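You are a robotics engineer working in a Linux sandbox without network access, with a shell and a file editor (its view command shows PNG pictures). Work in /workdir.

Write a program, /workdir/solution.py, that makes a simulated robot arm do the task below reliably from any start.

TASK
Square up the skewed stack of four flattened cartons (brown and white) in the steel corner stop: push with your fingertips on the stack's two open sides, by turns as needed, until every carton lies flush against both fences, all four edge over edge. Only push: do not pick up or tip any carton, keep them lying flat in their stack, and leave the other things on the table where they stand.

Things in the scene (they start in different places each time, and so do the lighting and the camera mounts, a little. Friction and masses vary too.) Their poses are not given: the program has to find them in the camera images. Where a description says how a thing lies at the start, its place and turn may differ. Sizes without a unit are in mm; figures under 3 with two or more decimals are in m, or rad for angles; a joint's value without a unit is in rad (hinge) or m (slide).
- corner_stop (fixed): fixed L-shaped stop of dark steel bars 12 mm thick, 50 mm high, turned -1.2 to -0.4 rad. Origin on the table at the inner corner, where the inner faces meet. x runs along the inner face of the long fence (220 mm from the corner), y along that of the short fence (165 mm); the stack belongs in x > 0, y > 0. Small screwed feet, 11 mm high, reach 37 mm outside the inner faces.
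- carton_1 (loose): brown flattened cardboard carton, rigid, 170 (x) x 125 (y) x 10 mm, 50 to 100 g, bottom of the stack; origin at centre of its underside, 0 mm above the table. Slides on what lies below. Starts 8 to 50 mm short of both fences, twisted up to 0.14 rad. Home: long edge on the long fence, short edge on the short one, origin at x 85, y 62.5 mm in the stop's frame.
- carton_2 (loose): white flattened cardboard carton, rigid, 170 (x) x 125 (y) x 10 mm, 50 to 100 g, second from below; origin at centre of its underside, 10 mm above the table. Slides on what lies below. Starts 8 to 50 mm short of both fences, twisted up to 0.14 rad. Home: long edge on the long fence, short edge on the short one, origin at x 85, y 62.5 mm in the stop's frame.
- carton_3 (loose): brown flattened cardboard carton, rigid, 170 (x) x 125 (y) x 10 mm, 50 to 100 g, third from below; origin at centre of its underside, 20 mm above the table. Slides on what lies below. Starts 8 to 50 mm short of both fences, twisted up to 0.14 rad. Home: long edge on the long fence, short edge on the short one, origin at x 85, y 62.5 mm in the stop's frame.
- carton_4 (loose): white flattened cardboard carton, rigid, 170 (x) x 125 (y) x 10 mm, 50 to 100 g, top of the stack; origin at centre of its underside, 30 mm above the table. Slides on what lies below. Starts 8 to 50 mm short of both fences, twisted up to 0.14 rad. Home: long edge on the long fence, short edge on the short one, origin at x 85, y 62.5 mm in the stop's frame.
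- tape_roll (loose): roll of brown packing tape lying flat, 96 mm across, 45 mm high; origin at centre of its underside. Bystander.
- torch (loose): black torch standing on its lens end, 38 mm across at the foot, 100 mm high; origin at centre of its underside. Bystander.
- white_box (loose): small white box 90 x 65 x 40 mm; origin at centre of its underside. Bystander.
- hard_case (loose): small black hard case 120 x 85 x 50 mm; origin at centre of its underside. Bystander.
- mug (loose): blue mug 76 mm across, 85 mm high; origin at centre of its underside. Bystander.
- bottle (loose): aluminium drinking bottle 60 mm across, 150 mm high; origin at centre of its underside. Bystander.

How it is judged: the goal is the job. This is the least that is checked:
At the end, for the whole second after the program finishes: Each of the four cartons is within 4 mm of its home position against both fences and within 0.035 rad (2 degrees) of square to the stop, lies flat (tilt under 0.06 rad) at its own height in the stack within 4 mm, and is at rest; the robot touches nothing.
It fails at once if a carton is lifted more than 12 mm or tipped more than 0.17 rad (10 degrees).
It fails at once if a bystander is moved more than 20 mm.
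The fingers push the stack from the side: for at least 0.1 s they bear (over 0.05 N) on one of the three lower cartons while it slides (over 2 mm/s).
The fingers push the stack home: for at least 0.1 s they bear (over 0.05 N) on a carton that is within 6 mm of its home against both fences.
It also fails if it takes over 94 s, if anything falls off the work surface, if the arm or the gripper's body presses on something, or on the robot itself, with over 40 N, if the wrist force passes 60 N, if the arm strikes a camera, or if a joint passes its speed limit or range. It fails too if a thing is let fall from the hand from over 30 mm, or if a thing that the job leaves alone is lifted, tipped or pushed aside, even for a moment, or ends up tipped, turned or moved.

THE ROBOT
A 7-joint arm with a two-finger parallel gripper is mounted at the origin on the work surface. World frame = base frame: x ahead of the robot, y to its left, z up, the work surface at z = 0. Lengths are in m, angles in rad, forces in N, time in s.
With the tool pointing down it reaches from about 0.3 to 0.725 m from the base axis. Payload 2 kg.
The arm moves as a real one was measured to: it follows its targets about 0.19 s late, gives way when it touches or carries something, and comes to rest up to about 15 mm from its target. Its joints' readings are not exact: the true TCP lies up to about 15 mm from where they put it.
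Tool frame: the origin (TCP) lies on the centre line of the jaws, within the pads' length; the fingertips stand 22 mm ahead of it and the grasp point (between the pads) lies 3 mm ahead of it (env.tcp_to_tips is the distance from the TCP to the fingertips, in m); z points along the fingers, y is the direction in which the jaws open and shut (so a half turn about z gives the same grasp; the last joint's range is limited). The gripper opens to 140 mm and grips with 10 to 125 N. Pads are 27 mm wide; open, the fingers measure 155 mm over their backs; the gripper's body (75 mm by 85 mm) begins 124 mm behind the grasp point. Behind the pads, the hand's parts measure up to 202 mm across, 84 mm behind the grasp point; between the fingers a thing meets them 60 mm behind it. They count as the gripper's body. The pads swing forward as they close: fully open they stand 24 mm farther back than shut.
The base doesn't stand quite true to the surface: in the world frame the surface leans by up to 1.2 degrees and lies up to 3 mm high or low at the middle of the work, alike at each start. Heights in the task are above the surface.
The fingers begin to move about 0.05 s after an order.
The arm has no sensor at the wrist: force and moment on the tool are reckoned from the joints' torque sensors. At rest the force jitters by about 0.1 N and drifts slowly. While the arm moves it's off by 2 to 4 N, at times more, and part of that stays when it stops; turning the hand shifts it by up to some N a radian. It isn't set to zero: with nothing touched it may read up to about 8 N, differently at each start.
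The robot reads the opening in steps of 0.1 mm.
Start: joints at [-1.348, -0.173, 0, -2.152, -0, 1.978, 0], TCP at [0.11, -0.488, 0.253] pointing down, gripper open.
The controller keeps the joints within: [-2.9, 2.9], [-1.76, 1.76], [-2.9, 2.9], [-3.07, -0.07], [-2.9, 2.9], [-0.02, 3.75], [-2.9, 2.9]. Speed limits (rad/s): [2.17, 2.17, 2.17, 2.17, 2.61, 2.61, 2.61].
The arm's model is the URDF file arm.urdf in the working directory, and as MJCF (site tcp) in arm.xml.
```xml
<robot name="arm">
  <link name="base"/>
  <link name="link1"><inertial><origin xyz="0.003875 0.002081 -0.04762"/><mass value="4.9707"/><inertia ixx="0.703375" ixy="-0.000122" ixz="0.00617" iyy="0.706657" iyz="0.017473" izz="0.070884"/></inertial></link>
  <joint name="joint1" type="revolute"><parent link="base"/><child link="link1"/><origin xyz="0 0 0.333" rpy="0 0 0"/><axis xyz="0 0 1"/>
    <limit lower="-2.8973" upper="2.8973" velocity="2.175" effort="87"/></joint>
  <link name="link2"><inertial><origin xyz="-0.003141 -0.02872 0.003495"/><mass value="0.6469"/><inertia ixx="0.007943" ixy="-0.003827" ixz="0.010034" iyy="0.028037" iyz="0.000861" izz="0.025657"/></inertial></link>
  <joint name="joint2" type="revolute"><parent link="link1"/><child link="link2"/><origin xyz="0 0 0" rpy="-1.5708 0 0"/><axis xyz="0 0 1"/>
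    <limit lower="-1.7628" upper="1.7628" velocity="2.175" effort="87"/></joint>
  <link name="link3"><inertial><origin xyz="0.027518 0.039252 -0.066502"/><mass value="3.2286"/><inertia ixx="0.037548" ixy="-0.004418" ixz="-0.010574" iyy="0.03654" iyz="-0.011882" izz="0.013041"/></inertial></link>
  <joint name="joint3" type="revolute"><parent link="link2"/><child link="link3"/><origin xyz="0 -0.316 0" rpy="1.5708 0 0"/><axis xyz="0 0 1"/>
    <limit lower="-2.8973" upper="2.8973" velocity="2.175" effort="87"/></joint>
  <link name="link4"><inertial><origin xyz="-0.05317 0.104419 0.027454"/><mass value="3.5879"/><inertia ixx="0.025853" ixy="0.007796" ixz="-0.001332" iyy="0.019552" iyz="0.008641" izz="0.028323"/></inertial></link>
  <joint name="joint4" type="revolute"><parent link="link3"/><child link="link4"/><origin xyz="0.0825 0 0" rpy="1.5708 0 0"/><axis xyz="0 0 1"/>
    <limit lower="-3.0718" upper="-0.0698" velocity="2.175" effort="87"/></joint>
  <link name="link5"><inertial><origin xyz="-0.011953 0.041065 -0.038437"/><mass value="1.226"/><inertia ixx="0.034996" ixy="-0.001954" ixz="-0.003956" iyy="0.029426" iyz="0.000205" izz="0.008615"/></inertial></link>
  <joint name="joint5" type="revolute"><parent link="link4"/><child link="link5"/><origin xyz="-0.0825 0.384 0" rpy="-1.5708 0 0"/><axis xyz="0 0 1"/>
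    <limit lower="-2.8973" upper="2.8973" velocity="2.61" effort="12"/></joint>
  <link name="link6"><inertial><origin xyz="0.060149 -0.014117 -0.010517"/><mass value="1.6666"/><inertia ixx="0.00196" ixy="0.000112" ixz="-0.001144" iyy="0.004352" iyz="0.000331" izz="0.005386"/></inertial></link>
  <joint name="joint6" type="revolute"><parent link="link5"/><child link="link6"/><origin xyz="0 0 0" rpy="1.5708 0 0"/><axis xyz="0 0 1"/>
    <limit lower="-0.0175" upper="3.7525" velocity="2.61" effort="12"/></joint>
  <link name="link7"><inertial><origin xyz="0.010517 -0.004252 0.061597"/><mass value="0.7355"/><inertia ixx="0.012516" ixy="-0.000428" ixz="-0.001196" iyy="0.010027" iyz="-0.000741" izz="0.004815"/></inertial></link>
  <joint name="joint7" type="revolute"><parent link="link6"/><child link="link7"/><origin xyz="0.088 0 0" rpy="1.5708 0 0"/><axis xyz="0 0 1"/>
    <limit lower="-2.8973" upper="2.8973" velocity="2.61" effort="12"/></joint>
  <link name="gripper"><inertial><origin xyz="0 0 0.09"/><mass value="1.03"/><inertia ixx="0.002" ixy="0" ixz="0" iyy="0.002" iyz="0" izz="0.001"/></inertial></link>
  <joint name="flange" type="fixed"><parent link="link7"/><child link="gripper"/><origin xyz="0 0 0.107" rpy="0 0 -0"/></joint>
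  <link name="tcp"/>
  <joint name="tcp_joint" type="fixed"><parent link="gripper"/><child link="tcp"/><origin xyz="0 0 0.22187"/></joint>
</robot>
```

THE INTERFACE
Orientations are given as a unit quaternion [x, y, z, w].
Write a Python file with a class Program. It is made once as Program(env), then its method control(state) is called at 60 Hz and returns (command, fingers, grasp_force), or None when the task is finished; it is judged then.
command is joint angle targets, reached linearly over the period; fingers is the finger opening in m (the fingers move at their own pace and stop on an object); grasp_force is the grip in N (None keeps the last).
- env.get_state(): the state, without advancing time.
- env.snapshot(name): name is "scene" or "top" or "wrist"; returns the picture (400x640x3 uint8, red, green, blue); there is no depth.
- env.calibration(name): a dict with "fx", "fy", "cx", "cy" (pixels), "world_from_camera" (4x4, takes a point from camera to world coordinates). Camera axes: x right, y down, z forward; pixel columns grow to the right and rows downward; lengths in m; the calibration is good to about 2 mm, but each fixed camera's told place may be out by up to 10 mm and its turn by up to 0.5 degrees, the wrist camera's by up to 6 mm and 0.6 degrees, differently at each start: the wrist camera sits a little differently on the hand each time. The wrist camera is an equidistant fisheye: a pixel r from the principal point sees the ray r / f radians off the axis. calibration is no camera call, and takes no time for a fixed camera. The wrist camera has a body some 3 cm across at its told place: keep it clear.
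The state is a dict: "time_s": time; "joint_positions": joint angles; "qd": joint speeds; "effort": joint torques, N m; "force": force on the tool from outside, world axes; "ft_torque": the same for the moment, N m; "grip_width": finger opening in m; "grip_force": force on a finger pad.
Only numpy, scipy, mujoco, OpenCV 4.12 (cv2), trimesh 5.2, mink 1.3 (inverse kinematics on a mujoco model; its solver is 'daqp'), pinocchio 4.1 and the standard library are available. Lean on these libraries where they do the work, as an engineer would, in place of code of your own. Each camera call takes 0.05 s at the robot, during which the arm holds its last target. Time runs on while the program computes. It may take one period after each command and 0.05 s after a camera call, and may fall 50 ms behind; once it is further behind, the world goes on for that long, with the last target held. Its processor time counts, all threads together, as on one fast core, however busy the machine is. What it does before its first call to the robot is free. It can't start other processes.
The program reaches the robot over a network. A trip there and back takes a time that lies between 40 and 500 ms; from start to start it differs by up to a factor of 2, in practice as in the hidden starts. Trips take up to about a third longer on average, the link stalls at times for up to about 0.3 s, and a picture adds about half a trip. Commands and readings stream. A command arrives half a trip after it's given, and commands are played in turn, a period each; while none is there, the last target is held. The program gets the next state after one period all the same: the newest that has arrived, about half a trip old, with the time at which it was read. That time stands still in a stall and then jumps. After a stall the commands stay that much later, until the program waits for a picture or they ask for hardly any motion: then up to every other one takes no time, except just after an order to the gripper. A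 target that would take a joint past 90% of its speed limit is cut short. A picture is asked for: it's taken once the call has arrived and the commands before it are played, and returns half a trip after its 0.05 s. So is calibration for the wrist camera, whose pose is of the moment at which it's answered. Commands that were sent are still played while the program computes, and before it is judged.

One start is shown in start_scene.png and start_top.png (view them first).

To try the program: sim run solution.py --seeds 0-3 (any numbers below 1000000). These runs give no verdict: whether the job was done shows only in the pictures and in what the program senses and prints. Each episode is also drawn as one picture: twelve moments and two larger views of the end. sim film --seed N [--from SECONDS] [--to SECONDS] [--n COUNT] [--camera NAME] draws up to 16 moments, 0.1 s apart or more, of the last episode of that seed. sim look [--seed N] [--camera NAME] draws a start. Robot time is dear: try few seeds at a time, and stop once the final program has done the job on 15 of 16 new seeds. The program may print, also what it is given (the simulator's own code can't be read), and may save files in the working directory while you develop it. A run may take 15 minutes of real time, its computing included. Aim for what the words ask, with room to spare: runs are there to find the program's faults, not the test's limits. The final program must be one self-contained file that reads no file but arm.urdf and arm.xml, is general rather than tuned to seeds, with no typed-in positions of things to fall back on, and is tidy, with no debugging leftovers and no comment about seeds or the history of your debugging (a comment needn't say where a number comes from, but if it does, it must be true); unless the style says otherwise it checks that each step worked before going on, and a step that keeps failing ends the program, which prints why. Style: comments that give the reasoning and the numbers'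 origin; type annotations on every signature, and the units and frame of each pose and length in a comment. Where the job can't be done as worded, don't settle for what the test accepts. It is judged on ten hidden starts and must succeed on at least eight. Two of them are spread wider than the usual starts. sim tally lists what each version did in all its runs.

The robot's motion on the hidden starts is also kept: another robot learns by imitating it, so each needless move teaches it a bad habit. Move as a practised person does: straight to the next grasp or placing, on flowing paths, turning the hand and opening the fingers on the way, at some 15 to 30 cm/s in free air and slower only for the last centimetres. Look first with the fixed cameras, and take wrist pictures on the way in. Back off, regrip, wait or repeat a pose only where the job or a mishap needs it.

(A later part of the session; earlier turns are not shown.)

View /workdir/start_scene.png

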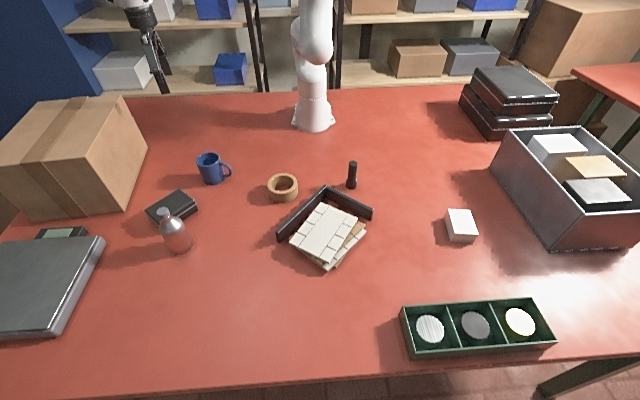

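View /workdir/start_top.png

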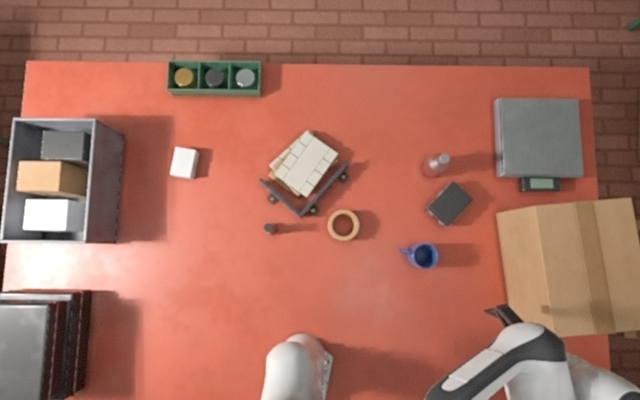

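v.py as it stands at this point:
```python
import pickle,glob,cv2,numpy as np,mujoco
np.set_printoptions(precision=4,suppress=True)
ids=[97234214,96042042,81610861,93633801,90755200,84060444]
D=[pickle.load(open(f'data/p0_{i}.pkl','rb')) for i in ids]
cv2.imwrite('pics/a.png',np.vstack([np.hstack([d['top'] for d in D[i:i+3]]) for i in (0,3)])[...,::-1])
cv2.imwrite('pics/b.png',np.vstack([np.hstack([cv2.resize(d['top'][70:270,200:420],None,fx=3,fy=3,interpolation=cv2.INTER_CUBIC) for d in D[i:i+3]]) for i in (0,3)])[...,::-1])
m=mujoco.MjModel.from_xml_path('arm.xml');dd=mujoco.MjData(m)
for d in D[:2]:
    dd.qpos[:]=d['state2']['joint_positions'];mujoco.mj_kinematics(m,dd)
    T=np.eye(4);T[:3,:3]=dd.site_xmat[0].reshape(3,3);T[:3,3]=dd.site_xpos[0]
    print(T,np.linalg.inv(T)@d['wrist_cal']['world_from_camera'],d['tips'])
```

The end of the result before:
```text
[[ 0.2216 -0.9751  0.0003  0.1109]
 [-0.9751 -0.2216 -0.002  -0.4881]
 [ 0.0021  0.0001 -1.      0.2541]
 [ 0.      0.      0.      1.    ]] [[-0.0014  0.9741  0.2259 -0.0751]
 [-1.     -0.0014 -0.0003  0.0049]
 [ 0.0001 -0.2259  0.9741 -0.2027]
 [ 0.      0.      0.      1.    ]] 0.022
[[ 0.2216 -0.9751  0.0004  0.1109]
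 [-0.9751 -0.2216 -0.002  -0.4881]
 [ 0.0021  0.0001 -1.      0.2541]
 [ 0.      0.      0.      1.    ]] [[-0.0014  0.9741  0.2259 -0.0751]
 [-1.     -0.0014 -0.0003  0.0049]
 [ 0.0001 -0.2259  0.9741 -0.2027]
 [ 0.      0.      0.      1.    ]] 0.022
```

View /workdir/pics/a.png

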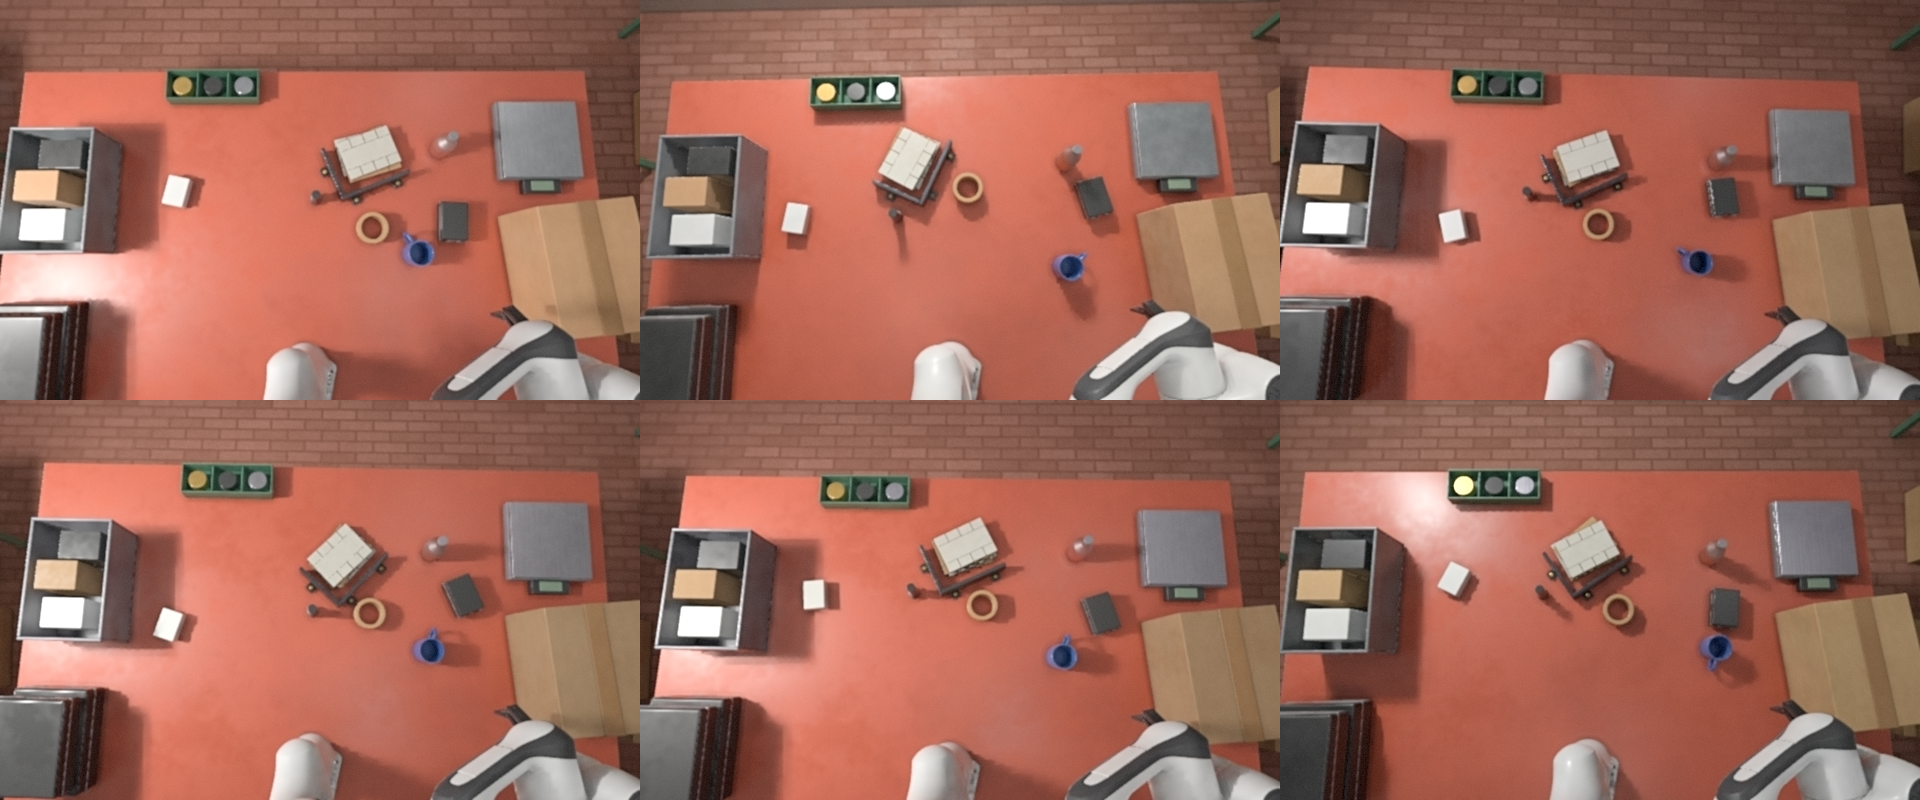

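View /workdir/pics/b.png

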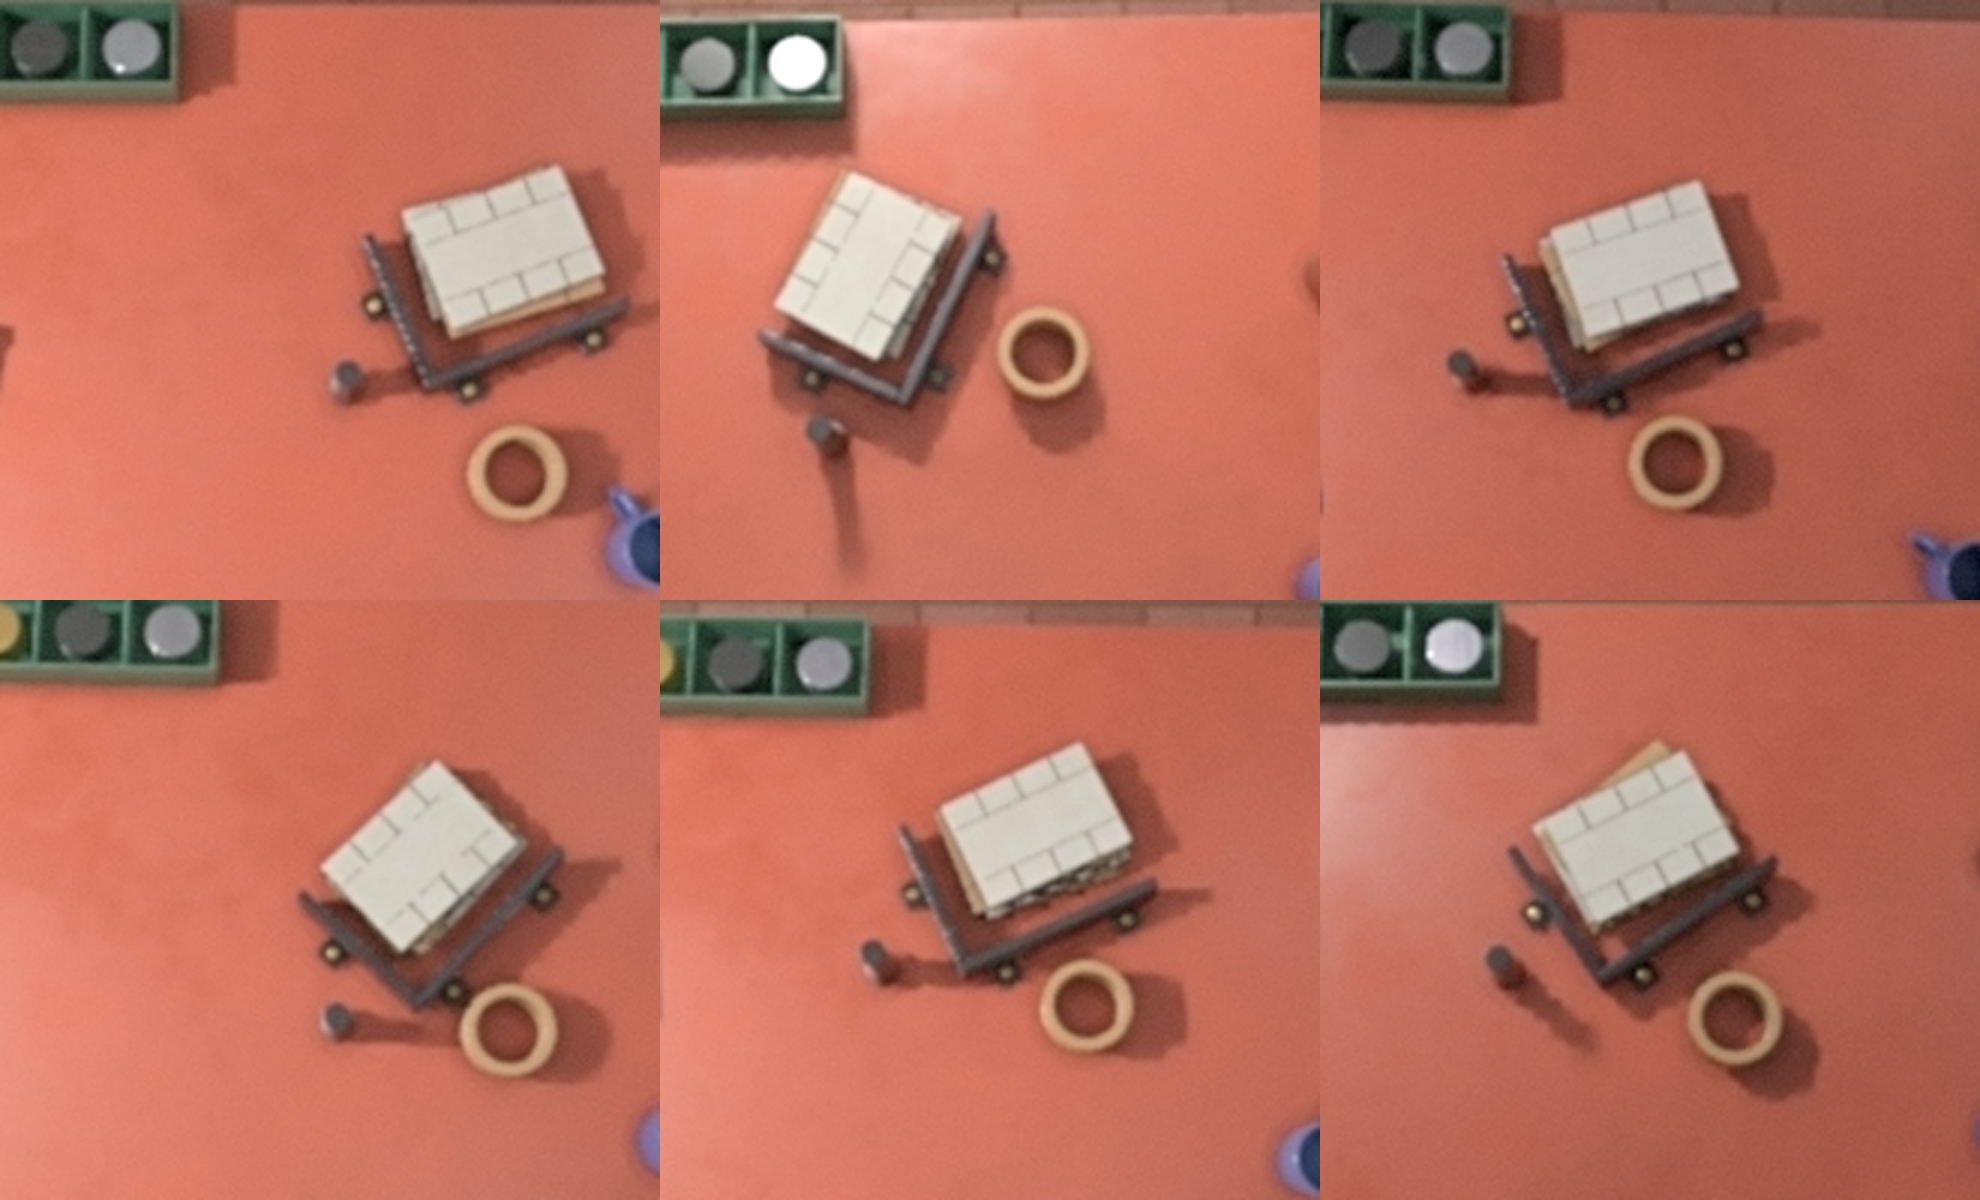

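```bash
cd /workdir; cat > coarse.py <<'E'
import numpy as np, cv2
def project(cal,T,P,fish=False):
    c=(P-T[:3,3])@T[:3,:3]
    if fish:
        r=np.hypot(c[...,0],c[...,1]); k=np.arctan2(r,c[...,2])/np.maximum(r,1e-9)
    else: k=1/c[...,2]
    return np.stack([cal['fx']*k*c[...,0]+cal['cx'],cal['fy']*k*c[...,1]+cal['cy']],-1).astype(np.float32)
def find(img,cal):
    s=0.003
    xs=np.arange(0.1,1.0,s); ys=np.arange(-0.6,0.6,s)
    P=np.stack([*np.meshgrid(xs,ys),np.full((len(ys),len(xs)),0.045)],-1)
    uv=project(cal,cal['world_from_camera'],P)
    im=cv2.remap(img,uv[...,0],uv[...,1],cv2.INTER_LINEAR).astype(np.float32)
    red=im[...,0]/(im.sum(-1)+1); v=im.mean(-1); tr=np.median(red); tv=np.median(v)
    grey=np.clip((tr-red)/(tr-1/3),0,1)
    bright=np.clip((v/tv-0.9)/0.3,0,1)
    steel=grey*(1-bright); white=grey*bright
    g=np.arange(-55,56)*s; X,Y=np.meshgrid(g,g); best=(-9,)
    c=np.array([0.1,0.075])
    for yaw in np.arange(-1.6,0.01,0.04):
        x=np.cos(yaw)*X+np.sin(yaw)*Y+c[0]; y=-np.sin(yaw)*X+np.cos(yaw)*Y+c[1]
        def L(m): return (x>-0.012-m)&(y>-0.012-m)&(((y<m)&(x<0.22+m))|((x<m)&(y<0.165+m)))
        bar=L(0); ring=L(0.015)&~L(0.005); top=(abs(x-0.115)<0.055)&(abs(y-0.092)<0.035)
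        sc=cv2.matchTemplate(steel,(bar/bar.sum()-ring/ring.sum()).astype(np.float32),cv2.TM_CCORR)+0.5*cv2.matchTemplate(white,(top/top.sum()).astype(np.float32),cv2.TM_CCORR)
        _,mx,_,(i,j)=cv2.minMaxLoc(sc)
        if mx>best[0]:
            R=np.array([[np.cos(yaw),-np.sin(yaw)],[np.sin(yaw),np.cos(yaw)]])
            best=(mx,*(np.array([xs[i+55],ys[j+55]])-R@c),yaw)
    return best
if __name__=='__main__':
    import pickle,time
    for i in [97234214,96042042,81610861,93633801,90755200,84060444]:
        d=pickle.load(open(f'data/p0_{i}.pkl','rb')); t=time.process_time(); print(np.round(find(d['top'],d['top_cal']),3),time.process_time()-t)
E
python coarse.py
cat coarse.py | sed '/^if __name__/,$d' > probe1.py; cat >> probe1.py <<'E'
import mink,mujoco,pickle
from scipy.spatial.transform import Rotation as Rot
def Rd(yaw): return (Rot.from_euler('z',yaw)*Rot.from_euler('x',np.pi)).as_matrix()
class Program:
    def __init__(s,env):
        s.env=env; s.m=mujoco.MjModel.from_xml_path('arm.xml'); s.c=mink.Configuration(s.m); s.k=mink.Configuration(s.m)
        s.t=mink.FrameTask('tcp','site',1,1); s.po=mink.PostureTask(s.m,cost=np.array([0,0,0.05,0,0,0,0])+1e-4); s.g=s.run(); s.log=[]; s.pics=[]; s.w=0.08; s.ph=''
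    def fk(s,q):
        s.k.update(q); return s.k.get_transform_frame_to_world('tcp','site').as_matrix()
    def control(s,st):
        s.st=st
        try: next(s.g)
        except StopIteration:
            pickle.dump((s.log,s.pics,s.stop),open(f'data/p1_{s.id}.pkl','wb')); return None
        s.log.append((s.ph,st,s.p.copy(),s.c.q.copy()))
        return s.c.q,s.w,40
    def ik(s):
        s.t.set_target(mink.SE3.from_rotation_and_translation(mink.SO3.from_matrix(Rd(s.p[3])),s.p[:3]+[0,0,0.022]))
        for _ in range(2): s.c.integrate_inplace(mink.solve_ik(s.c,[s.t,s.po],1,'daqp',1e-6,limits=[]),1)
    def go(s,ph,p,T,lin=False):
        s.ph=ph; a=s.p.copy(); n=int(T*60)
        for i in range(1,n+1):
            u=i/n; u=u if lin else u**3*(10-15*u+6*u*u); s.p=a+(np.array(p)-a)*u; s.ik(); yield
    def pic(s):
        im=s.env.snapshot('wrist'); st=s.env.get_state(); s.pics.append((im,st,s.env.calibration('wrist')))
    def run(s):
        q=s.st['joint_positions']; s.c.update(q); s.po.set_target(q); T=s.fk(q); s.p=np.r_[T[:3,3]-[0,0,0.022],np.arctan2(T[1,0],T[0,0])]
        im=s.env.snapshot('top'); s.id=int(im.sum()); print(s.id)
        _,x,y,yaw=s.stop=find(im,s.env.calibration('top'))
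        def W(a,b,z,t): return [x+a*np.cos(yaw)-b*np.sin(yaw),y+a*np.sin(yaw)+b*np.cos(yaw),z,yaw+t]
        h=np.pi/2
        yield from s.go('a',W(.114,.2,.23,h),3.5)
        yield from s.go('b',W(.114,.2,.11,h),1)
        s.pic()
        yield from s.go('w',s.p,.5)
        s.pic()
        yield from s.go('c',W(.114,.225,.03,h),1)
        yield from s.go('touch',W(.114,.225,-.025,h),2.5,True)
        yield from s.go('w',s.p,.7)
        s.pic()
        yield from s.go('up',W(.114,.225,.0,h),1)
        yield from s.go('push',W(.114,.11,.0,h),3,True)
        yield from s.go('w',s.p,.7)
        s.pic()
        yield from s.go('back',W(.114,.16,.0,h),1)
        yield from s.go('lift',W(.114,.16,.09,h),1)
        s.pic()
        yield from s.go('over',W(.24,.0625,.09,0),1.5)
        yield from s.go('w',s.p,.5)
        s.pic()
E
sim run probe1.py --seeds 1,4
```

```text
[ 0.985  0.525 -0.12  -1.2  ] 0.29818100999999997
[ 1.076  0.506  0.098 -0.44 ] 0.26033796499999995
[ 0.932  0.511  0.069 -1.12 ] 0.26280809000000005
[ 0.966  0.485 -0.086 -0.72 ] 0.2661350880000002
[ 0.949  0.54   0.032 -1.16 ] 0.2670358290000001
[ 0.94   0.521  0.036 -0.96 ] 0.27282364299999995
seed 1: ran (20.55 s, 0.07 s of it while the program computed)
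  peaks (forces smoothed over 0.04 s; joint_speed as a share of its limit): {'wrist_N': 10.6, 'joint_speed': 0.61}
  printed:
    96042042
seed 4: stopped at 12.26 s: the force at the wrist passed 60 N (12.26 s, 0.07 s of it while the program computed)
  peaks (forces smoothed over 0.04 s; joint_speed as a share of its limit): {'wrist_N': 60.3, 'joint_speed': 0.56}
  printed:
    90755200
seed 1 drawn, picture: /workdir/pics/film_8_1.png
seed 4 drawn, picture: /workdir/pics/film_8_4.png
2 run
```

View /workdir/pics/film_8_4.png

```bash
cd /workdir; cat > v1.py <<'E'
import pickle,sys,cv2,numpy as np,mujoco
np.set_printoptions(precision=1,suppress=True,linewidth=200)
log,pics,stop=pickle.load(open(sys.argv[1],'rb'))
m=mujoco.MjModel.from_xml_path('arm.xml');dd=mujoco.MjData(m)
def fk(q):
    dd.qpos[:]=q;mujoco.mj_kinematics(m,dd);R=dd.site_xmat[0].reshape(3,3).copy();return dd.site_xpos[0]+R[:,2]*.022,R
_,x,y,yaw=stop; Rs=np.array([[np.cos(yaw),-np.sin(yaw),0],[np.sin(yaw),np.cos(yaw),0],[0,0,1]]);o=np.array([x,y,0])
for i,(ph,st,p,q) in enumerate(log):
    if i%10: continue
    P,R=fk(st['joint_positions']);Pc,Rc=fk(q)
    print(ph,f"{st['time_s']:.2f}",(Pc-o)@Rs*1e3,(P-o)@Rs*1e3,'F',st['force']@Rs,'rot',np.degrees(cv2.Rodrigues(R@Rc.T)[0].ravel()@Rs),'dq',(st['joint_positions']-q)*1e3)
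ims=[p[0] for p in pics]
cv2.imwrite('pics/a.png',np.vstack([np.hstack(ims[i:i+2]) for i in (0,2,4)])[...,::-1])
E
python v1.py data/p1_96042042.pkl
```

View /workdir/pics/a.png

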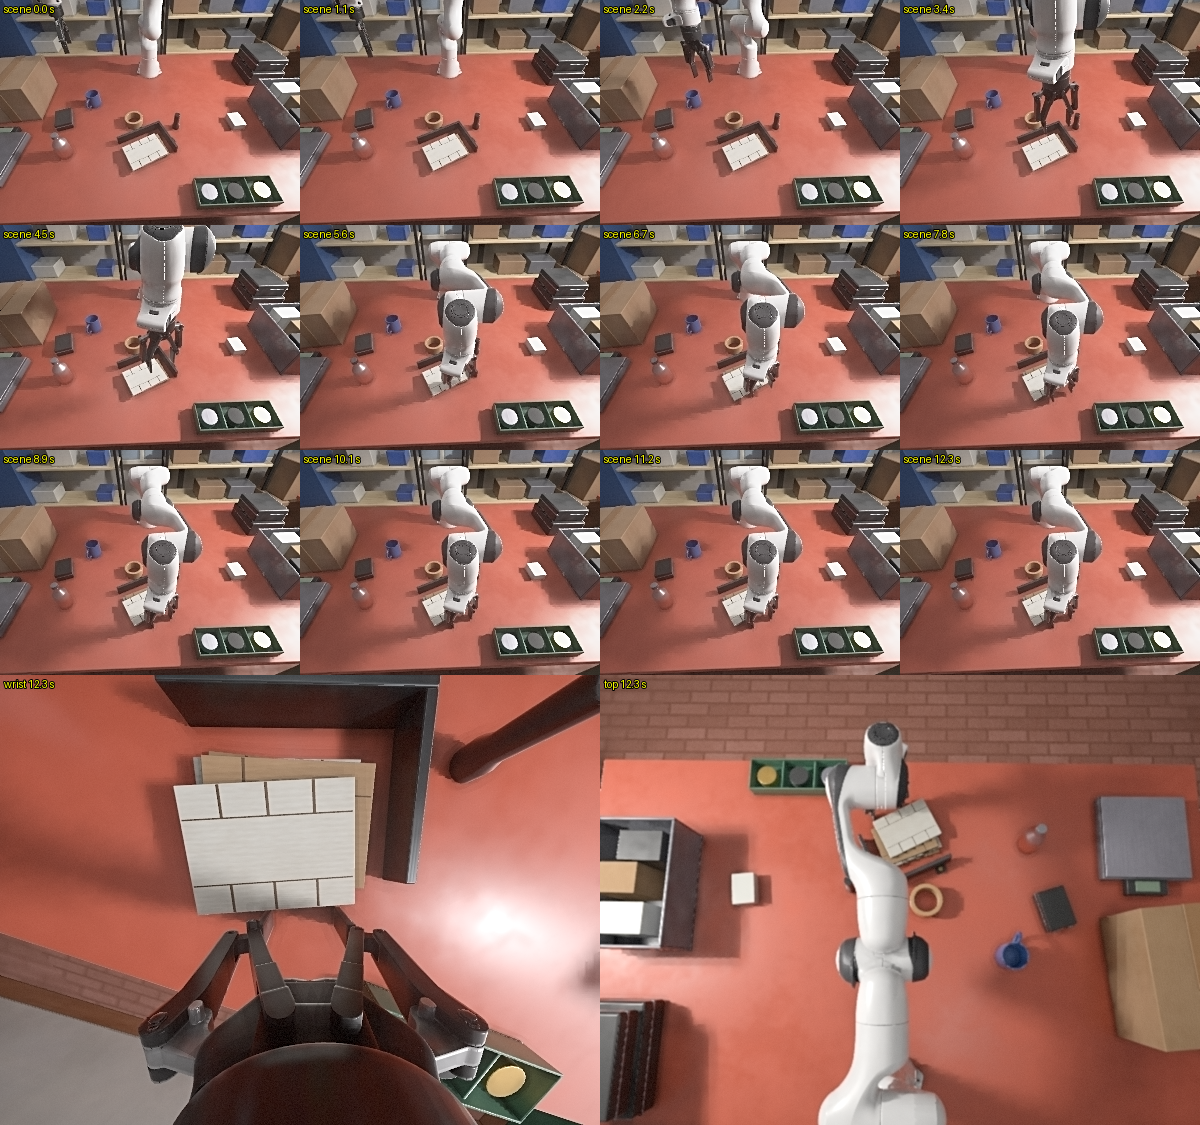

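```text
a 0.00 [-107.6 -698.1  232.1] [-107.5 -698.1  232.1] F [ 0.8 -2.5 -0.6] rot [-0.1 -0.1 -0. ] dq [ 0.1 -1.9  0.  -2.6 -0.1  2.7  0.1]
a 0.33 [-107.3 -696.9  232.1] [-107.5 -698.1  232.1] F [ 0.9 -2.5 -1.1] rot [-0.1 -0.1 -0.2] dq [-1.9  0.3  0.  -0.1 -0.1  2.5  1.5]
a 0.50 [-105.7 -690.4  232. ] [-107.2 -697.9  232.1] F [ 0.5 -2.2 -0.7] rot [-0.1 -0.1 -1.2] dq [-12.5  12.7   0.8  13.1  -0.1   1.7   8.8]
a 0.67 [-101.9 -675.2  232. ] [-105.5 -696.5  232.1] F [ 0.9 -1.6 -0.7] rot [-0.1 -0.1 -3.3] dq [-35.5  41.    2.8  42.8  -0.1   0.3  25.1]
a 0.83 [ -95.5 -649.3  231.9] [ -99.8 -690.4  232. ] F [ 0.6 -1.6 -0.7] rot [-0.1 -0.  -6. ] dq [-66.1  83.9   4.2  86.2  -0.2  -0.5  43.4]
a 1.00 [ -86.3 -611.8  231.9] [ -92.4 -673.8  231.4] F [ 0.1 -3.2  0.5] rot [-0.   0.1 -9. ] dq [-106.1  124.7    5.8  122.9   -0.2    1.2   57.6]
a 1.17 [ -74.2 -562.8  231.7] [ -82.3 -644.4  231.2] F [ 1.1 -1.7 -0.1] rot [ -0.    0.2 -12.1] dq [-154.7  151.5    8.2  142.5   -0.3    7.1   63.8]
a 1.33 [ -59.5 -503.2  231.6] [ -68.8 -602.2  231.6] F [ 2.1 -3.4  0.5] rot [ -0.2   0.1 -14.9] dq [-210.4  156.4   11.9  139.9   -0.3   16.1   60.5]
a 1.47 [ -42.6 -434.9  231.5] [ -56.3 -559.5  231.9] F [ 1.9 -1.9 -1.2] rot [ -0.3   0.  -19.1] dq [-293.3  144.2   15.4  123.8   -0.3   22.5   54.7]
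a 1.67 [ -24.2 -360.   231.3] [ -37.6 -484.3  232.4] F [ 1.5 -0.4 -1.9] rot [ -0.6  -0.2 -19.9] dq [-319.8   69.6   21.3   59.1   -0.3   16.    47.4]
a 1.83 [  -4.7 -281.1  231.1] [ -24.1 -421.7  232.7] F [ 0.1 -2.2 -0.6] rot [ -0.6  -0.5 -22.6] dq [-364.5  -20.7   22.1  -15.1   -0.3    4.6   50. ]
a 2.00 [  15.1 -201.   230.9] [ -10.4 -345.5  232.7] F [1.5 0.4 0.2] rot [ -0.5  -0.7 -23.6] dq [-353.8 -126.    22.5 -107.2   -0.2   -7.9   78.9]
a 2.17 [  34.4 -122.7  230.7] [  -3.3 -264.2  233.4] F [-0.3  1.3 -2.6] rot [ -0.4  -0.7 -23.5] dq [-304.7 -233.    22.9 -212.6   -0.1  -10.7  126.5]
a 2.33 [ 52.6 -48.9 230.6] [   9.5 -185.8  236.7] F [ 0.8  1.6 -0.8] rot [ -0.   -1.1 -22.6] dq [-247.1 -301.5   22.9 -297.6   -0.    13.   169.2]
a 2.50 [ 69.   17.8 230.4] [  25.7 -110.9  238.6] F [-1.6  1.5 -1.6] rot [  0.4  -1.1 -21. ] dq [-194.7 -327.4   22.9 -356.2    0.1   48.6  194.3]
a 2.66 [ 83.2  75.3 230.3] [ 44.  -42.3 238.4] F [-1.1  0.8 -1.6] rot [  0.8  -1.2 -19.3] dq [-154.8 -332.    22.8 -400.7    0.2   94.5  204.1]
a 2.83 [ 94.8 122.1 230.2] [ 64.4  28.2 236. ] F [-2.5  2.8 -0.6] rot [  1.5  -1.5 -15.9] dq [-113.1 -305.4   22.5 -409.8    0.2  141.   186.4]
a 3.00 [103.5 157.3 230.1] [ 77.8  83.5 233.7] F [-1.7  1.8 -1.4] rot [  1.5  -1.2 -12.7] dq [ -83.1 -276.    21.8 -399.3    0.3  155.3  159.4]
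a 3.16 [109.3 181.  230. ] [ 88.1 125.5 232.7] F [-0.4  1.5 -1. ] rot [ 1.3 -0.8 -9.7] dq [ -60.7 -242.3   20.7 -368.1    0.4  152.2  127.4]
a 3.33 [112.6 194.2 230. ] [ 97.3 160.1 231.8] F [-4.2  1.9 -1.2] rot [ 1.2 -0.5 -6.2] dq [ -39.6 -183.1   19.1 -288.8    0.4  126.6   85.4]
a 3.50 [113.8 199.3 230. ] [104.2 182.1 230.8] F [-1.3  3.5 -3. ] rot [ 1.1 -0.3 -3.5] dq [ -25.2 -120.    17.8 -195.3    0.4   92.4   50.9]
b 3.67 [114. 200. 230.] [109.3 195.  229.8] F [-2.8  1.9 -0.5] rot [ 1.  -0.3 -1.6] dq [ -16.3  -63.9   16.9 -108.5    0.4   60.3   26.3]
b 3.83 [114.  200.  224.5] [112.9 200.8 229.3] F [-4.1  3.1 -2.9] rot [ 1.1 -0.3 -0.8] dq [-13.3 -30.2  16.4 -41.    0.4  27.4  15.1]
b 4.00 [114.  200.  201.8] [114.7 202.3 228.6] F [-3.7  2.4 -0.3] rot [ 1.1 -0.3 -0.7] dq [-13.1 -13.5  16.1  42.2   0.4 -38.2  11.4]
b 4.17 [114.  200.  166.3] [113.6 201.1 220.9] F [-3.2  2.3  1.1] rot [ 0.7  0.1 -0.6] dq [ -13.1   -8.8   15.9  123.1    0.4 -124.9   10.7]
b 4.33 [114.  200.  132.3] [114.9 202.6 195.2] F [-3.7  1.4  0.7] rot [ 0.6  0.2 -0.6] dq [ -13.1  -14.2   15.9  136.3    0.4 -146.2   10.6]
b 4.49 [114.  200.  113.2] [115.6 203.6 157.9] F [-1.   2.4 -0.6] rot [ 0.5  0.3 -0.6] dq [ -13.1  -10.8   15.8   96.5    0.4 -106.1   10.3]
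w 4.67 [114. 200. 110.] [114.3 202.3 122.7] F [-2.8  3.2 -1.9] rot [ 0.2  0.6 -0.6] dq [-13.1   6.7  15.4  45.2   0.4 -44.5   9.8]
w 5.01 [114. 200. 110.] [113.2 201.  109.1] F [-1.5  1.7  0.8] rot [ 0.   0.8 -0.6] dq [-13.1  13.8  15.   22.8   0.4 -18.2   9.5]
w 5.17 [114. 200. 110.] [113.3 201.1 109.2] F [-1.7  2.   1.2] rot [ 0.1  0.7 -0.6] dq [-13.1  13.8  15.   22.8   0.4 -17.8   9.5]
c 5.34 [114. 200. 110.] [113.4 201.1 109.2] F [-1.7  2.2  1.3] rot [ 0.1  0.7 -0.6] dq [-13.1  13.8  15.   22.8   0.4 -17.8   9.5]
c 5.70 [114.  201.1 106.3] [113.4 201.1 109.2] F [-1.7  2.   1.3] rot [ 0.1  0.7 -0.6] dq [-14.2   7.8  15.   22.3   0.5 -23.3   8.4]
c 5.87 [114.  205.9  91.2] [113.4 201.3 109.2] F [-1.8  1.7  1.2] rot [ 0.1  0.7 -0.6] dq [-18.8 -17.8  15.   18.7   0.5 -44.9   3.7]
c 6.03 [114.  213.3  67.5] [113.2 202.8 106.3] F [-2.2  1.   2.2] rot [ 0.2  0.6 -0.5] dq [-24.3 -58.4  15.    3.4   0.5 -67.7  -3.5]
c 6.20 [114.  220.4  44.9] [112.3 207.6  90.6] F [-4.8  1.8  0.8] rot [ 0.2  0.6 -0.2] dq [-25.6 -81.   15.  -18.    0.5 -67.3 -10.3]
c 6.37 [114.  224.3  32.1] [110.5 213.7  64. ] F [-1.8  1.4 -1.2] rot [0.2 0.7 0.2] dq [-21.9 -66.8  15.  -30.2   0.6 -43.3 -14.1]
touch 6.53 [114.  225.   29.6] [107.9 217.6  39.8] F [-1.8  2.9 -1.2] rot [-0.   0.9  0.5] dq [-16.4 -35.1  15.  -31.8   0.6 -14.9 -14.8]
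touch 6.70 [114. 225.  26.] [107.2 219.4  29.7] F [-3.   2.3  0.2] rot [-0.1  1.   0.6] dq [-14.  -21.2  15.  -24.1   0.6 -11.5 -14.8]
touch 6.87 [114.  225.   22.3] [108.3 220.   29.8] F [-2.5  3.4  0.1] rot [-0.1  0.9  0.6] dq [-13.9 -23.4  14.5 -18.3   0.6 -17.6 -14.8]
touch 7.03 [114.  225.   18.6] [108.8 220.3  29.1] F [-1.5  2.9 -0. ] rot [-0.   0.9  0.6] dq [-13.9 -26.7  14.2 -16.7   0.6 -21.2 -14.8]
touch 7.20 [114. 225.  15.] [109.  220.5  25.6] F [-2.4  1.2  0. ] rot [-0.   0.9  0.6] dq [-13.9 -26.1  14.2 -15.3   0.6 -21.8 -14.8]
touch 7.37 [114.  225.   11.3] [109.2 220.7  21.3] F [-2.5  1.   1.3] rot [-0.   0.9  0.6] dq [-13.9 -24.4  14.2 -14.1   0.6 -21.5 -14.8]
touch 7.53 [114.  225.    7.6] [109.3 220.8  17.4] F [-3.9  1.5  0.3] rot [-0.   0.9  0.6] dq [-13.9 -23.6  14.2 -13.    0.6 -21.8 -14.8]
touch 7.70 [114. 225.   4.] [109.5 221.   13.9] F [-1.8  2.3  0.4] rot [0.  0.9 0.6] dq [-13.9 -23.3  14.2 -12.1   0.6 -22.3 -14.8]
touch 7.87 [114.  225.    0.3] [109.6 221.2  10.4] F [-1.5  2.2  0.6] rot [0.  0.9 0.6] dq [-13.9 -23.1  14.2 -11.3   0.6 -22.7 -14.8]
touch 8.03 [114.  225.   -3.4] [109.7 221.3   6.8] F [-1.1  1.7  1.3] rot [0.  0.9 0.6] dq [-13.9 -22.8  14.2 -10.6   0.6 -23.  -14.8]
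touch 8.20 [114. 225.  -7.] [109.8 221.4   3.2] F [-1.8  2.8  1.2] rot [0.  0.9 0.6] dq [-13.9 -22.5  14.2 -10.1   0.6 -23.3 -14.8]
touch 8.37 [114.  225.  -10.7] [109.9 221.5  -0.4] F [-2.6  0.8  1.4] rot [0.  0.9 0.6] dq [-13.9 -22.3  14.2  -9.8   0.6 -23.4 -14.8]
touch 8.53 [114.  225.  -14.4] [110.4 221.9  -0.8] F [-4.5  0.6  3.6] rot [0.1 0.8 0.6] dq [-13.8 -26.9  14.   -9.3   0.6 -26.7 -14.8]
touch 8.70 [114. 225. -18.] [110.4 221.9  -0.9] F [-4.9  0.5  5.3] rot [0.1 0.8 0.6] dq [-13.8 -32.3  14.   -9.3   0.6 -32.3 -14.8]
touch 8.87 [114.  225.  -21.7] [110.4 221.8  -0.9] F [-5.2  0.4  7.1] rot [0.1 0.8 0.6] dq [-13.8 -37.8  14.   -9.3   0.6 -37.8 -14.8]
w 9.03 [114. 225. -25.] [110.4 221.8  -1. ] F [-5.5 -0.   8.8] rot [0.1 0.8 0.6] dq [-13.8 -42.8  13.9  -9.5   0.6 -42.7 -14.8]
w 9.20 [114. 225. -25.] [110.4 221.8  -1.1] F [-6.  -0.4 10.5] rot [0.1 0.8 0.6] dq [-13.8 -42.7  13.9  -9.5   0.6 -42.6 -14.8]
w 9.37 [114. 225. -25.] [110.4 221.8  -1.1] F [-5.9 -0.4 10.6] rot [0.1 0.8 0.6] dq [-13.8 -42.7  13.9  -9.5   0.6 -42.6 -14.8]
w 9.53 [114. 225. -25.] [110.4 221.8  -1.1] F [-6.1 -0.5 10.5] rot [0.1 0.8 0.6] dq [-13.7 -42.7  13.9  -9.5   0.6 -42.6 -14.8]
w 9.70 [114. 225. -25.] [110.4 221.8  -1.1] F [-6.1 -0.4 10.6] rot [0.1 0.8 0.6] dq [-13.7 -42.7  13.9  -9.5   0.6 -42.6 -14.8]
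up 10.07 [114.  225.  -24.3] [110.4 221.8  -1.1] F [-6.1 -0.4 10.5] rot [0.1 0.8 0.6] dq [-13.7 -41.6  13.9  -9.5   0.6 -41.6 -14.8]
up 10.23 [114.  225.  -20.4] [110.4 221.8  -1.1] F [-6.  -0.5 10.7] rot [0.1 0.8 0.6] dq [-13.7 -35.5  13.9  -9.3   0.6 -35.7 -14.8]
up 10.40 [114.  225.  -13.3] [110.4 221.8  -1.1] F [-6.1 -0.4 10.2] rot [0.1 0.8 0.6] dq [-13.7 -24.8  13.9  -9.3   0.6 -24.9 -14.8]
up 10.57 [114.  225.   -5.9] [110.5 221.9  -0.9] F [-6.4 -0.8  8.2] rot [0.1 0.8 0.6] dq [-13.7 -14.   13.9  -9.7   0.6 -13.4 -14.8]
up 10.73 [114.  225.   -1.1] [110.6 222.   -0.8] F [-6.  -0.6  5.2] rot [0.1 0.8 0.6] dq [-13.7  -7.4  13.9 -10.3   0.6  -5.9 -14.7]
up 10.90 [114. 225.  -0.] [110.7 222.2  -0.5] F [-2.7  2.1  0.4] rot [0.1 0.8 0.6] dq [-13.7  -5.9  13.9 -10.1   0.6  -4.1 -14.7]
push 11.07 [114.  219.2   0. ] [111.3 222.7   0.2] F [-2.5  2.7 -0.4] rot [0.2 0.7 0.6] dq [ -8.2   9.9  13.9  19.6   0.6 -16.5  -9.3]
push 11.23 [114.  212.9   0. ] [112.1 221.9   0.3] F [-2.8  1.4 -0.6] rot [0.1 0.7 0.5] dq [ -2.1  26.9  12.3  50.    0.6 -29.7  -3.1]
push 11.40 [114.  206.5   0. ] [114.9 219.2  -0. ] F [-2.   2.6  0.2] rot [0.  0.5 0.3] dq [  4.1  43.    7.2  77.7   0.6 -40.6   3.1]
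push 11.57 [114.  200.1   0. ] [116.8 216.   -1. ] F [-1.3  3.  -0.6] rot [0.  0.3 0.1] dq [  8.7  53.    4.   92.3   0.6 -42.4   9.4]
push 11.73 [114.  193.7   0. ] [117.3 210.8  -1.1] F [-1.8  3.  -2. ] rot [ 0.   0.2 -0.2] dq [ 10.2  55.6   3.4  96.1   0.6 -43.   15.8]
push 11.90 [114.  187.3   0. ] [117.8 204.4  -1.2] F [-1.7  2.2 -0.8] rot [ 0.   0.2 -0.5] dq [ 10.   55.7   3.3  96.    0.6 -43.1  20.1]
push 12.07 [114.  180.9   0. ] [118.  197.9  -1.3] F [-1.2  1.7  0.5] rot [-0.   0.2 -0.5] dq [  9.8  54.9   3.3  94.4   0.6 -42.7  21.2]
push 12.23 [114.  174.5   0. ] [118.1 191.4  -1.3] F [-3.5  3.5  0.2] rot [-0.   0.3 -0.6] dq [ 10.   53.9   3.2  92.4   0.6 -42.1  21.6]
push 12.40 [114.  168.1   0. ] [118.  184.9  -1.4] F [-2.3  2.2 -0. ] rot [-0.1  0.3 -0.6] dq [ 10.2  52.9   3.1  90.4   0.6 -41.6  21.9]
push 12.56 [114.  161.7   0. ] [118.  178.7  -1.4] F [-2.4  2.9  1.2] rot [-0.1  0.3 -0.6] dq [ 10.8  52.7   3.   89.7   0.6 -41.6  22.4]
push 12.73 [114.  155.4   0. ] [118.  171.9  -1.5] F [-3.3  3.1  1.2] rot [-0.1  0.3 -0.6] dq [ 10.7  51.1   2.8  86.6   0.6 -40.5  22.2]
push 12.90 [114. 149.   0.] [118.2 165.8  -1.6] F [-1.8  4.6 -1.1] rot [-0.1  0.3 -0.5] dq [ 11.1  50.6   2.7  85.1   0.5 -38.9  22.2]
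push 13.07 [114.  142.6   0. ] [118.1 160.2  -1.6] F [-2.   3.5 -0.1] rot [-0.   0.2 -0.5] dq [ 12.3  50.4   2.7  84.4   0.5 -37.6  23.1]
push 13.23 [114.  136.2   0. ] [117.9 154.3  -1.7] F [-3.2  3.7 -0.1] rot [-0.   0.2 -0.5] dq [ 13.2  50.1   2.7  83.4   0.5 -36.8  23.9]
push 13.40 [114.  129.8   0. ] [118.  147.9  -1.8] F [-1.4  3.   0.4] rot [-0.   0.2 -0.5] dq [ 13.4  49.6   2.7  82.2   0.5 -36.3  24. ]
push 13.57 [114.  123.4   0. ] [118.  141.4  -1.8] F [-1.7  4.  -0.7] rot [-0.1  0.3 -0.5] dq [ 13.4  49.    2.7  80.8   0.5 -35.9  24. ]
push 13.73 [114. 117.   0.] [118.1 135.3  -1.9] F [-3.1  5.6 -1.9] rot [-0.   0.2 -0.5] dq [ 13.8  48.5   2.7  79.6   0.5 -34.7  24. ]
push 13.90 [114.  110.6   0. ] [118.4 131.   -1.9] F [-3.6  6.5 -2.8] rot [ 0.1  0.1 -0.4] dq [ 16.3  49.4   2.7  80.    0.5 -30.8  25.4]
w 14.06 [114. 110.   0.] [118.3 126.6  -2. ] F [-2.8  6.8 -1. ] rot [ 0.1  0.  -0.3] dq [ 12.1  40.9   2.7  64.6   0.5 -22.4  20. ]
w 14.23 [114. 110.   0.] [117.6 125.8  -1.8] F [-2.6  8.8 -1.9] rot [ 0.4 -0.2 -0. ] dq [ 10.4  33.7   3.8  51.3   1.2 -11.6  13.3]
w 14.40 [114. 110.   0.] [117.3 125.7  -1.9] F [-3.3  8.1 -1.8] rot [ 0.4 -0.2  0.1] dq [10.4 32.   3.9 48.   1.2 -9.  11.4]
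w 14.57 [114. 110.   0.] [117.3 125.6  -1.8] F [-3.4  8.  -2. ] rot [ 0.4 -0.2  0.1] dq [10.4 31.8  3.9 47.6  1.2 -8.8 11.1]
back 14.92 [114.  110.7   0. ] [117.3 125.6  -1.8] F [-3.4  8.3 -2.1] rot [ 0.4 -0.2  0.1] dq [ 9.6 30.6  3.9 45.7  1.2 -8.  10.3]
back 15.08 [114.  117.1   0. ] [117.3 125.7  -1.8] F [-3.2  7.8 -2. ] rot [ 0.4 -0.2  0.1] dq [ 2.1 19.5  3.9 26.4  1.2  0.1  2.8]
back 15.25 [114.  130.3   0. ] [117.2 125.8  -1.8] F [-2.7  6.  -2. ] rot [ 0.4 -0.2  0.1] dq [-13.   -4.3   4.2 -14.7   1.2  17.5 -12.3]
back 15.42 [114.  145.5   0. ] [116.8 126.6  -1.6] F [-2.3  2.2 -1. ] rot [ 0.4 -0.2  0.2] dq [-29.  -32.9   4.4 -64.    1.3  38.6 -29.3]
back 15.53 [114.  156.4   0. ] [116.8 131.3   0.5] F [-2.5  1.2 -1.9] rot [ 0.6 -0.4  0.5] dq [-35.5 -53.8   4.4 -95.6   1.3  54.6 -40.8]
back 15.75 [114.  159.9   0. ] [115.2 148.2   4.6] F [-4.2  2.4 -0.3] rot [ 0.9 -0.8  0.9] dq [-18.9 -46.3   4.4 -73.1   1.3  47.4 -31.1]
lift 15.92 [114.  160.    1.2] [114.5 156.5   4. ] F [-4.2  1.9 -1.5] rot [ 0.9 -0.8  0.9] dq [ -9.4 -29.7   4.4 -49.1   1.3  40.3 -22.9]
lift 16.08 [114.  160.   12.8] [115.5 159.8   2.8] F [-3.5  0.   0.3] rot [ 0.9 -0.8  0.9] dq [ -6.7  -1.6   4.4 -36.4   1.2  55.8 -20.1]
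lift 16.25 [114.  160.   36.6] [116.3 160.5   4.3] F [-4.   0.5 -0.4] rot [ 0.9 -0.7  0.9] dq [ -6.7  33.9   4.4 -37.2   1.2  90.8 -20. ]
lift 16.42 [114. 160.  64.] [118.5 162.3  13.6] F [-2.   1.1 -0.9] rot [ 0.8 -0.6  0.9] dq [ -6.7  64.9   4.4 -33.2   1.2 115.9 -20. ]
lift 16.58 [114.  160.   83.6] [120.2 163.9  36.4] F [-1.9  2.2 -1.1] rot [ 0.8 -0.6  0.9] dq [ -6.7  63.1   4.4 -26.4   1.1 106.4 -20. ]
lift 16.75 [114.  160.   89.9] [121.1 164.5  65.9] F [-2.8  2.3 -0.8] rot [ 0.9 -0.7  0.9] dq [ -6.7  33.8   4.4 -13.2   1.1  66.2 -19.8]
over 17.12 [114.5 159.6  90. ] [120.6 164.   90.7] F [-3.3  1.6 -0.5] rot [ 1.  -0.9  1.3] dq [ -5.8  -0.4   4.4  -4.2   1.1  26.7 -25.2]
over 17.29 [120.3 155.2  90. ] [120.4 163.9  90.7] F [-3.1  1.7 -0.4] rot [ 0.9 -0.9  5.3] dq [  4.3  -5.3   4.4 -12.3   1.1  29.1 -85. ]
over 17.46 [134.5 144.1  90. ] [121.  163.1  90.7] F [-2.8  3.3  0.1] rot [ 0.8 -1.  13.7] dq [  28.8  -18.7    3.4  -34.3    1.1   37.5 -208. ]
over 17.62 [156.4 127.2  90. ] [127.  155.9  90.7] F [-4.3  3.7 -1.4] rot [ 0.7 -1.  22.9] dq [  56.   -42.6    0.7  -73.5    1.1   52.3 -343.7]
over 17.79 [182.2 107.2  90. ] [140.3 141.8  91.9] F [-2.6  4.   0.8] rot [ 0.5 -1.1 31.7] dq [  73.9  -72.6   -0.9 -120.3    1.2   68.4 -481.1]
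over 17.96 [207.  88.  90.] [160.2 124.   93.2] F [-2.6  3.1 -1.9] rot [ 0.4 -1.1 34.7] dq [  79.2  -96.    -2.3 -156.6    1.2   80.8 -528.1]
over 18.12 [226.2  73.2  90. ] [185.5 102.4  93.8] F [-0.7  1.1  0.4] rot [ 0.3 -1.1 30.7] dq [  66.  -102.6   -3.3 -167.3    1.2   84.3 -473.1]
over 18.29 [237.   64.8  90. ] [209.8  81.9  93.5] F [ 1.7  1.1 -1.9] rot [ 0.3 -1.  21.7] dq [  41.4  -88.6   -3.5 -145.2    1.2   75.  -339.9]
over 18.46 [240.   62.5  90. ] [228.3  67.4  92.8] F [ 0.6 -0.2 -1.2] rot [ 0.4 -0.9 11.1] dq [  16.4  -60.1   -3.5  -99.2    1.2   56.6 -180.1]
w 18.62 [240.   62.5  90. ] [238.6  61.2  91.9] F [ 1.   0.6 -1. ] rot [ 0.4 -0.9  4. ] dq [  2.3 -35.1  -3.5 -59.2   1.2  41.7 -71.2]
w 18.79 [240.   62.5  90. ] [241.9  61.3  91.2] F [ 1.4  0.8 -1.7] rot [ 0.4 -1.   1.7] dq [  0.2 -23.2  -3.4 -40.8   1.2  35.9 -32. ]
w 18.96 [240.   62.5  90. ] [242.6  61.7  91.2] F [ 2.1 -0.6 -0.5] rot [ 0.4 -1.   1.1] dq [  0.2 -19.9  -3.4 -35.3   1.2  34.  -22.3]
```

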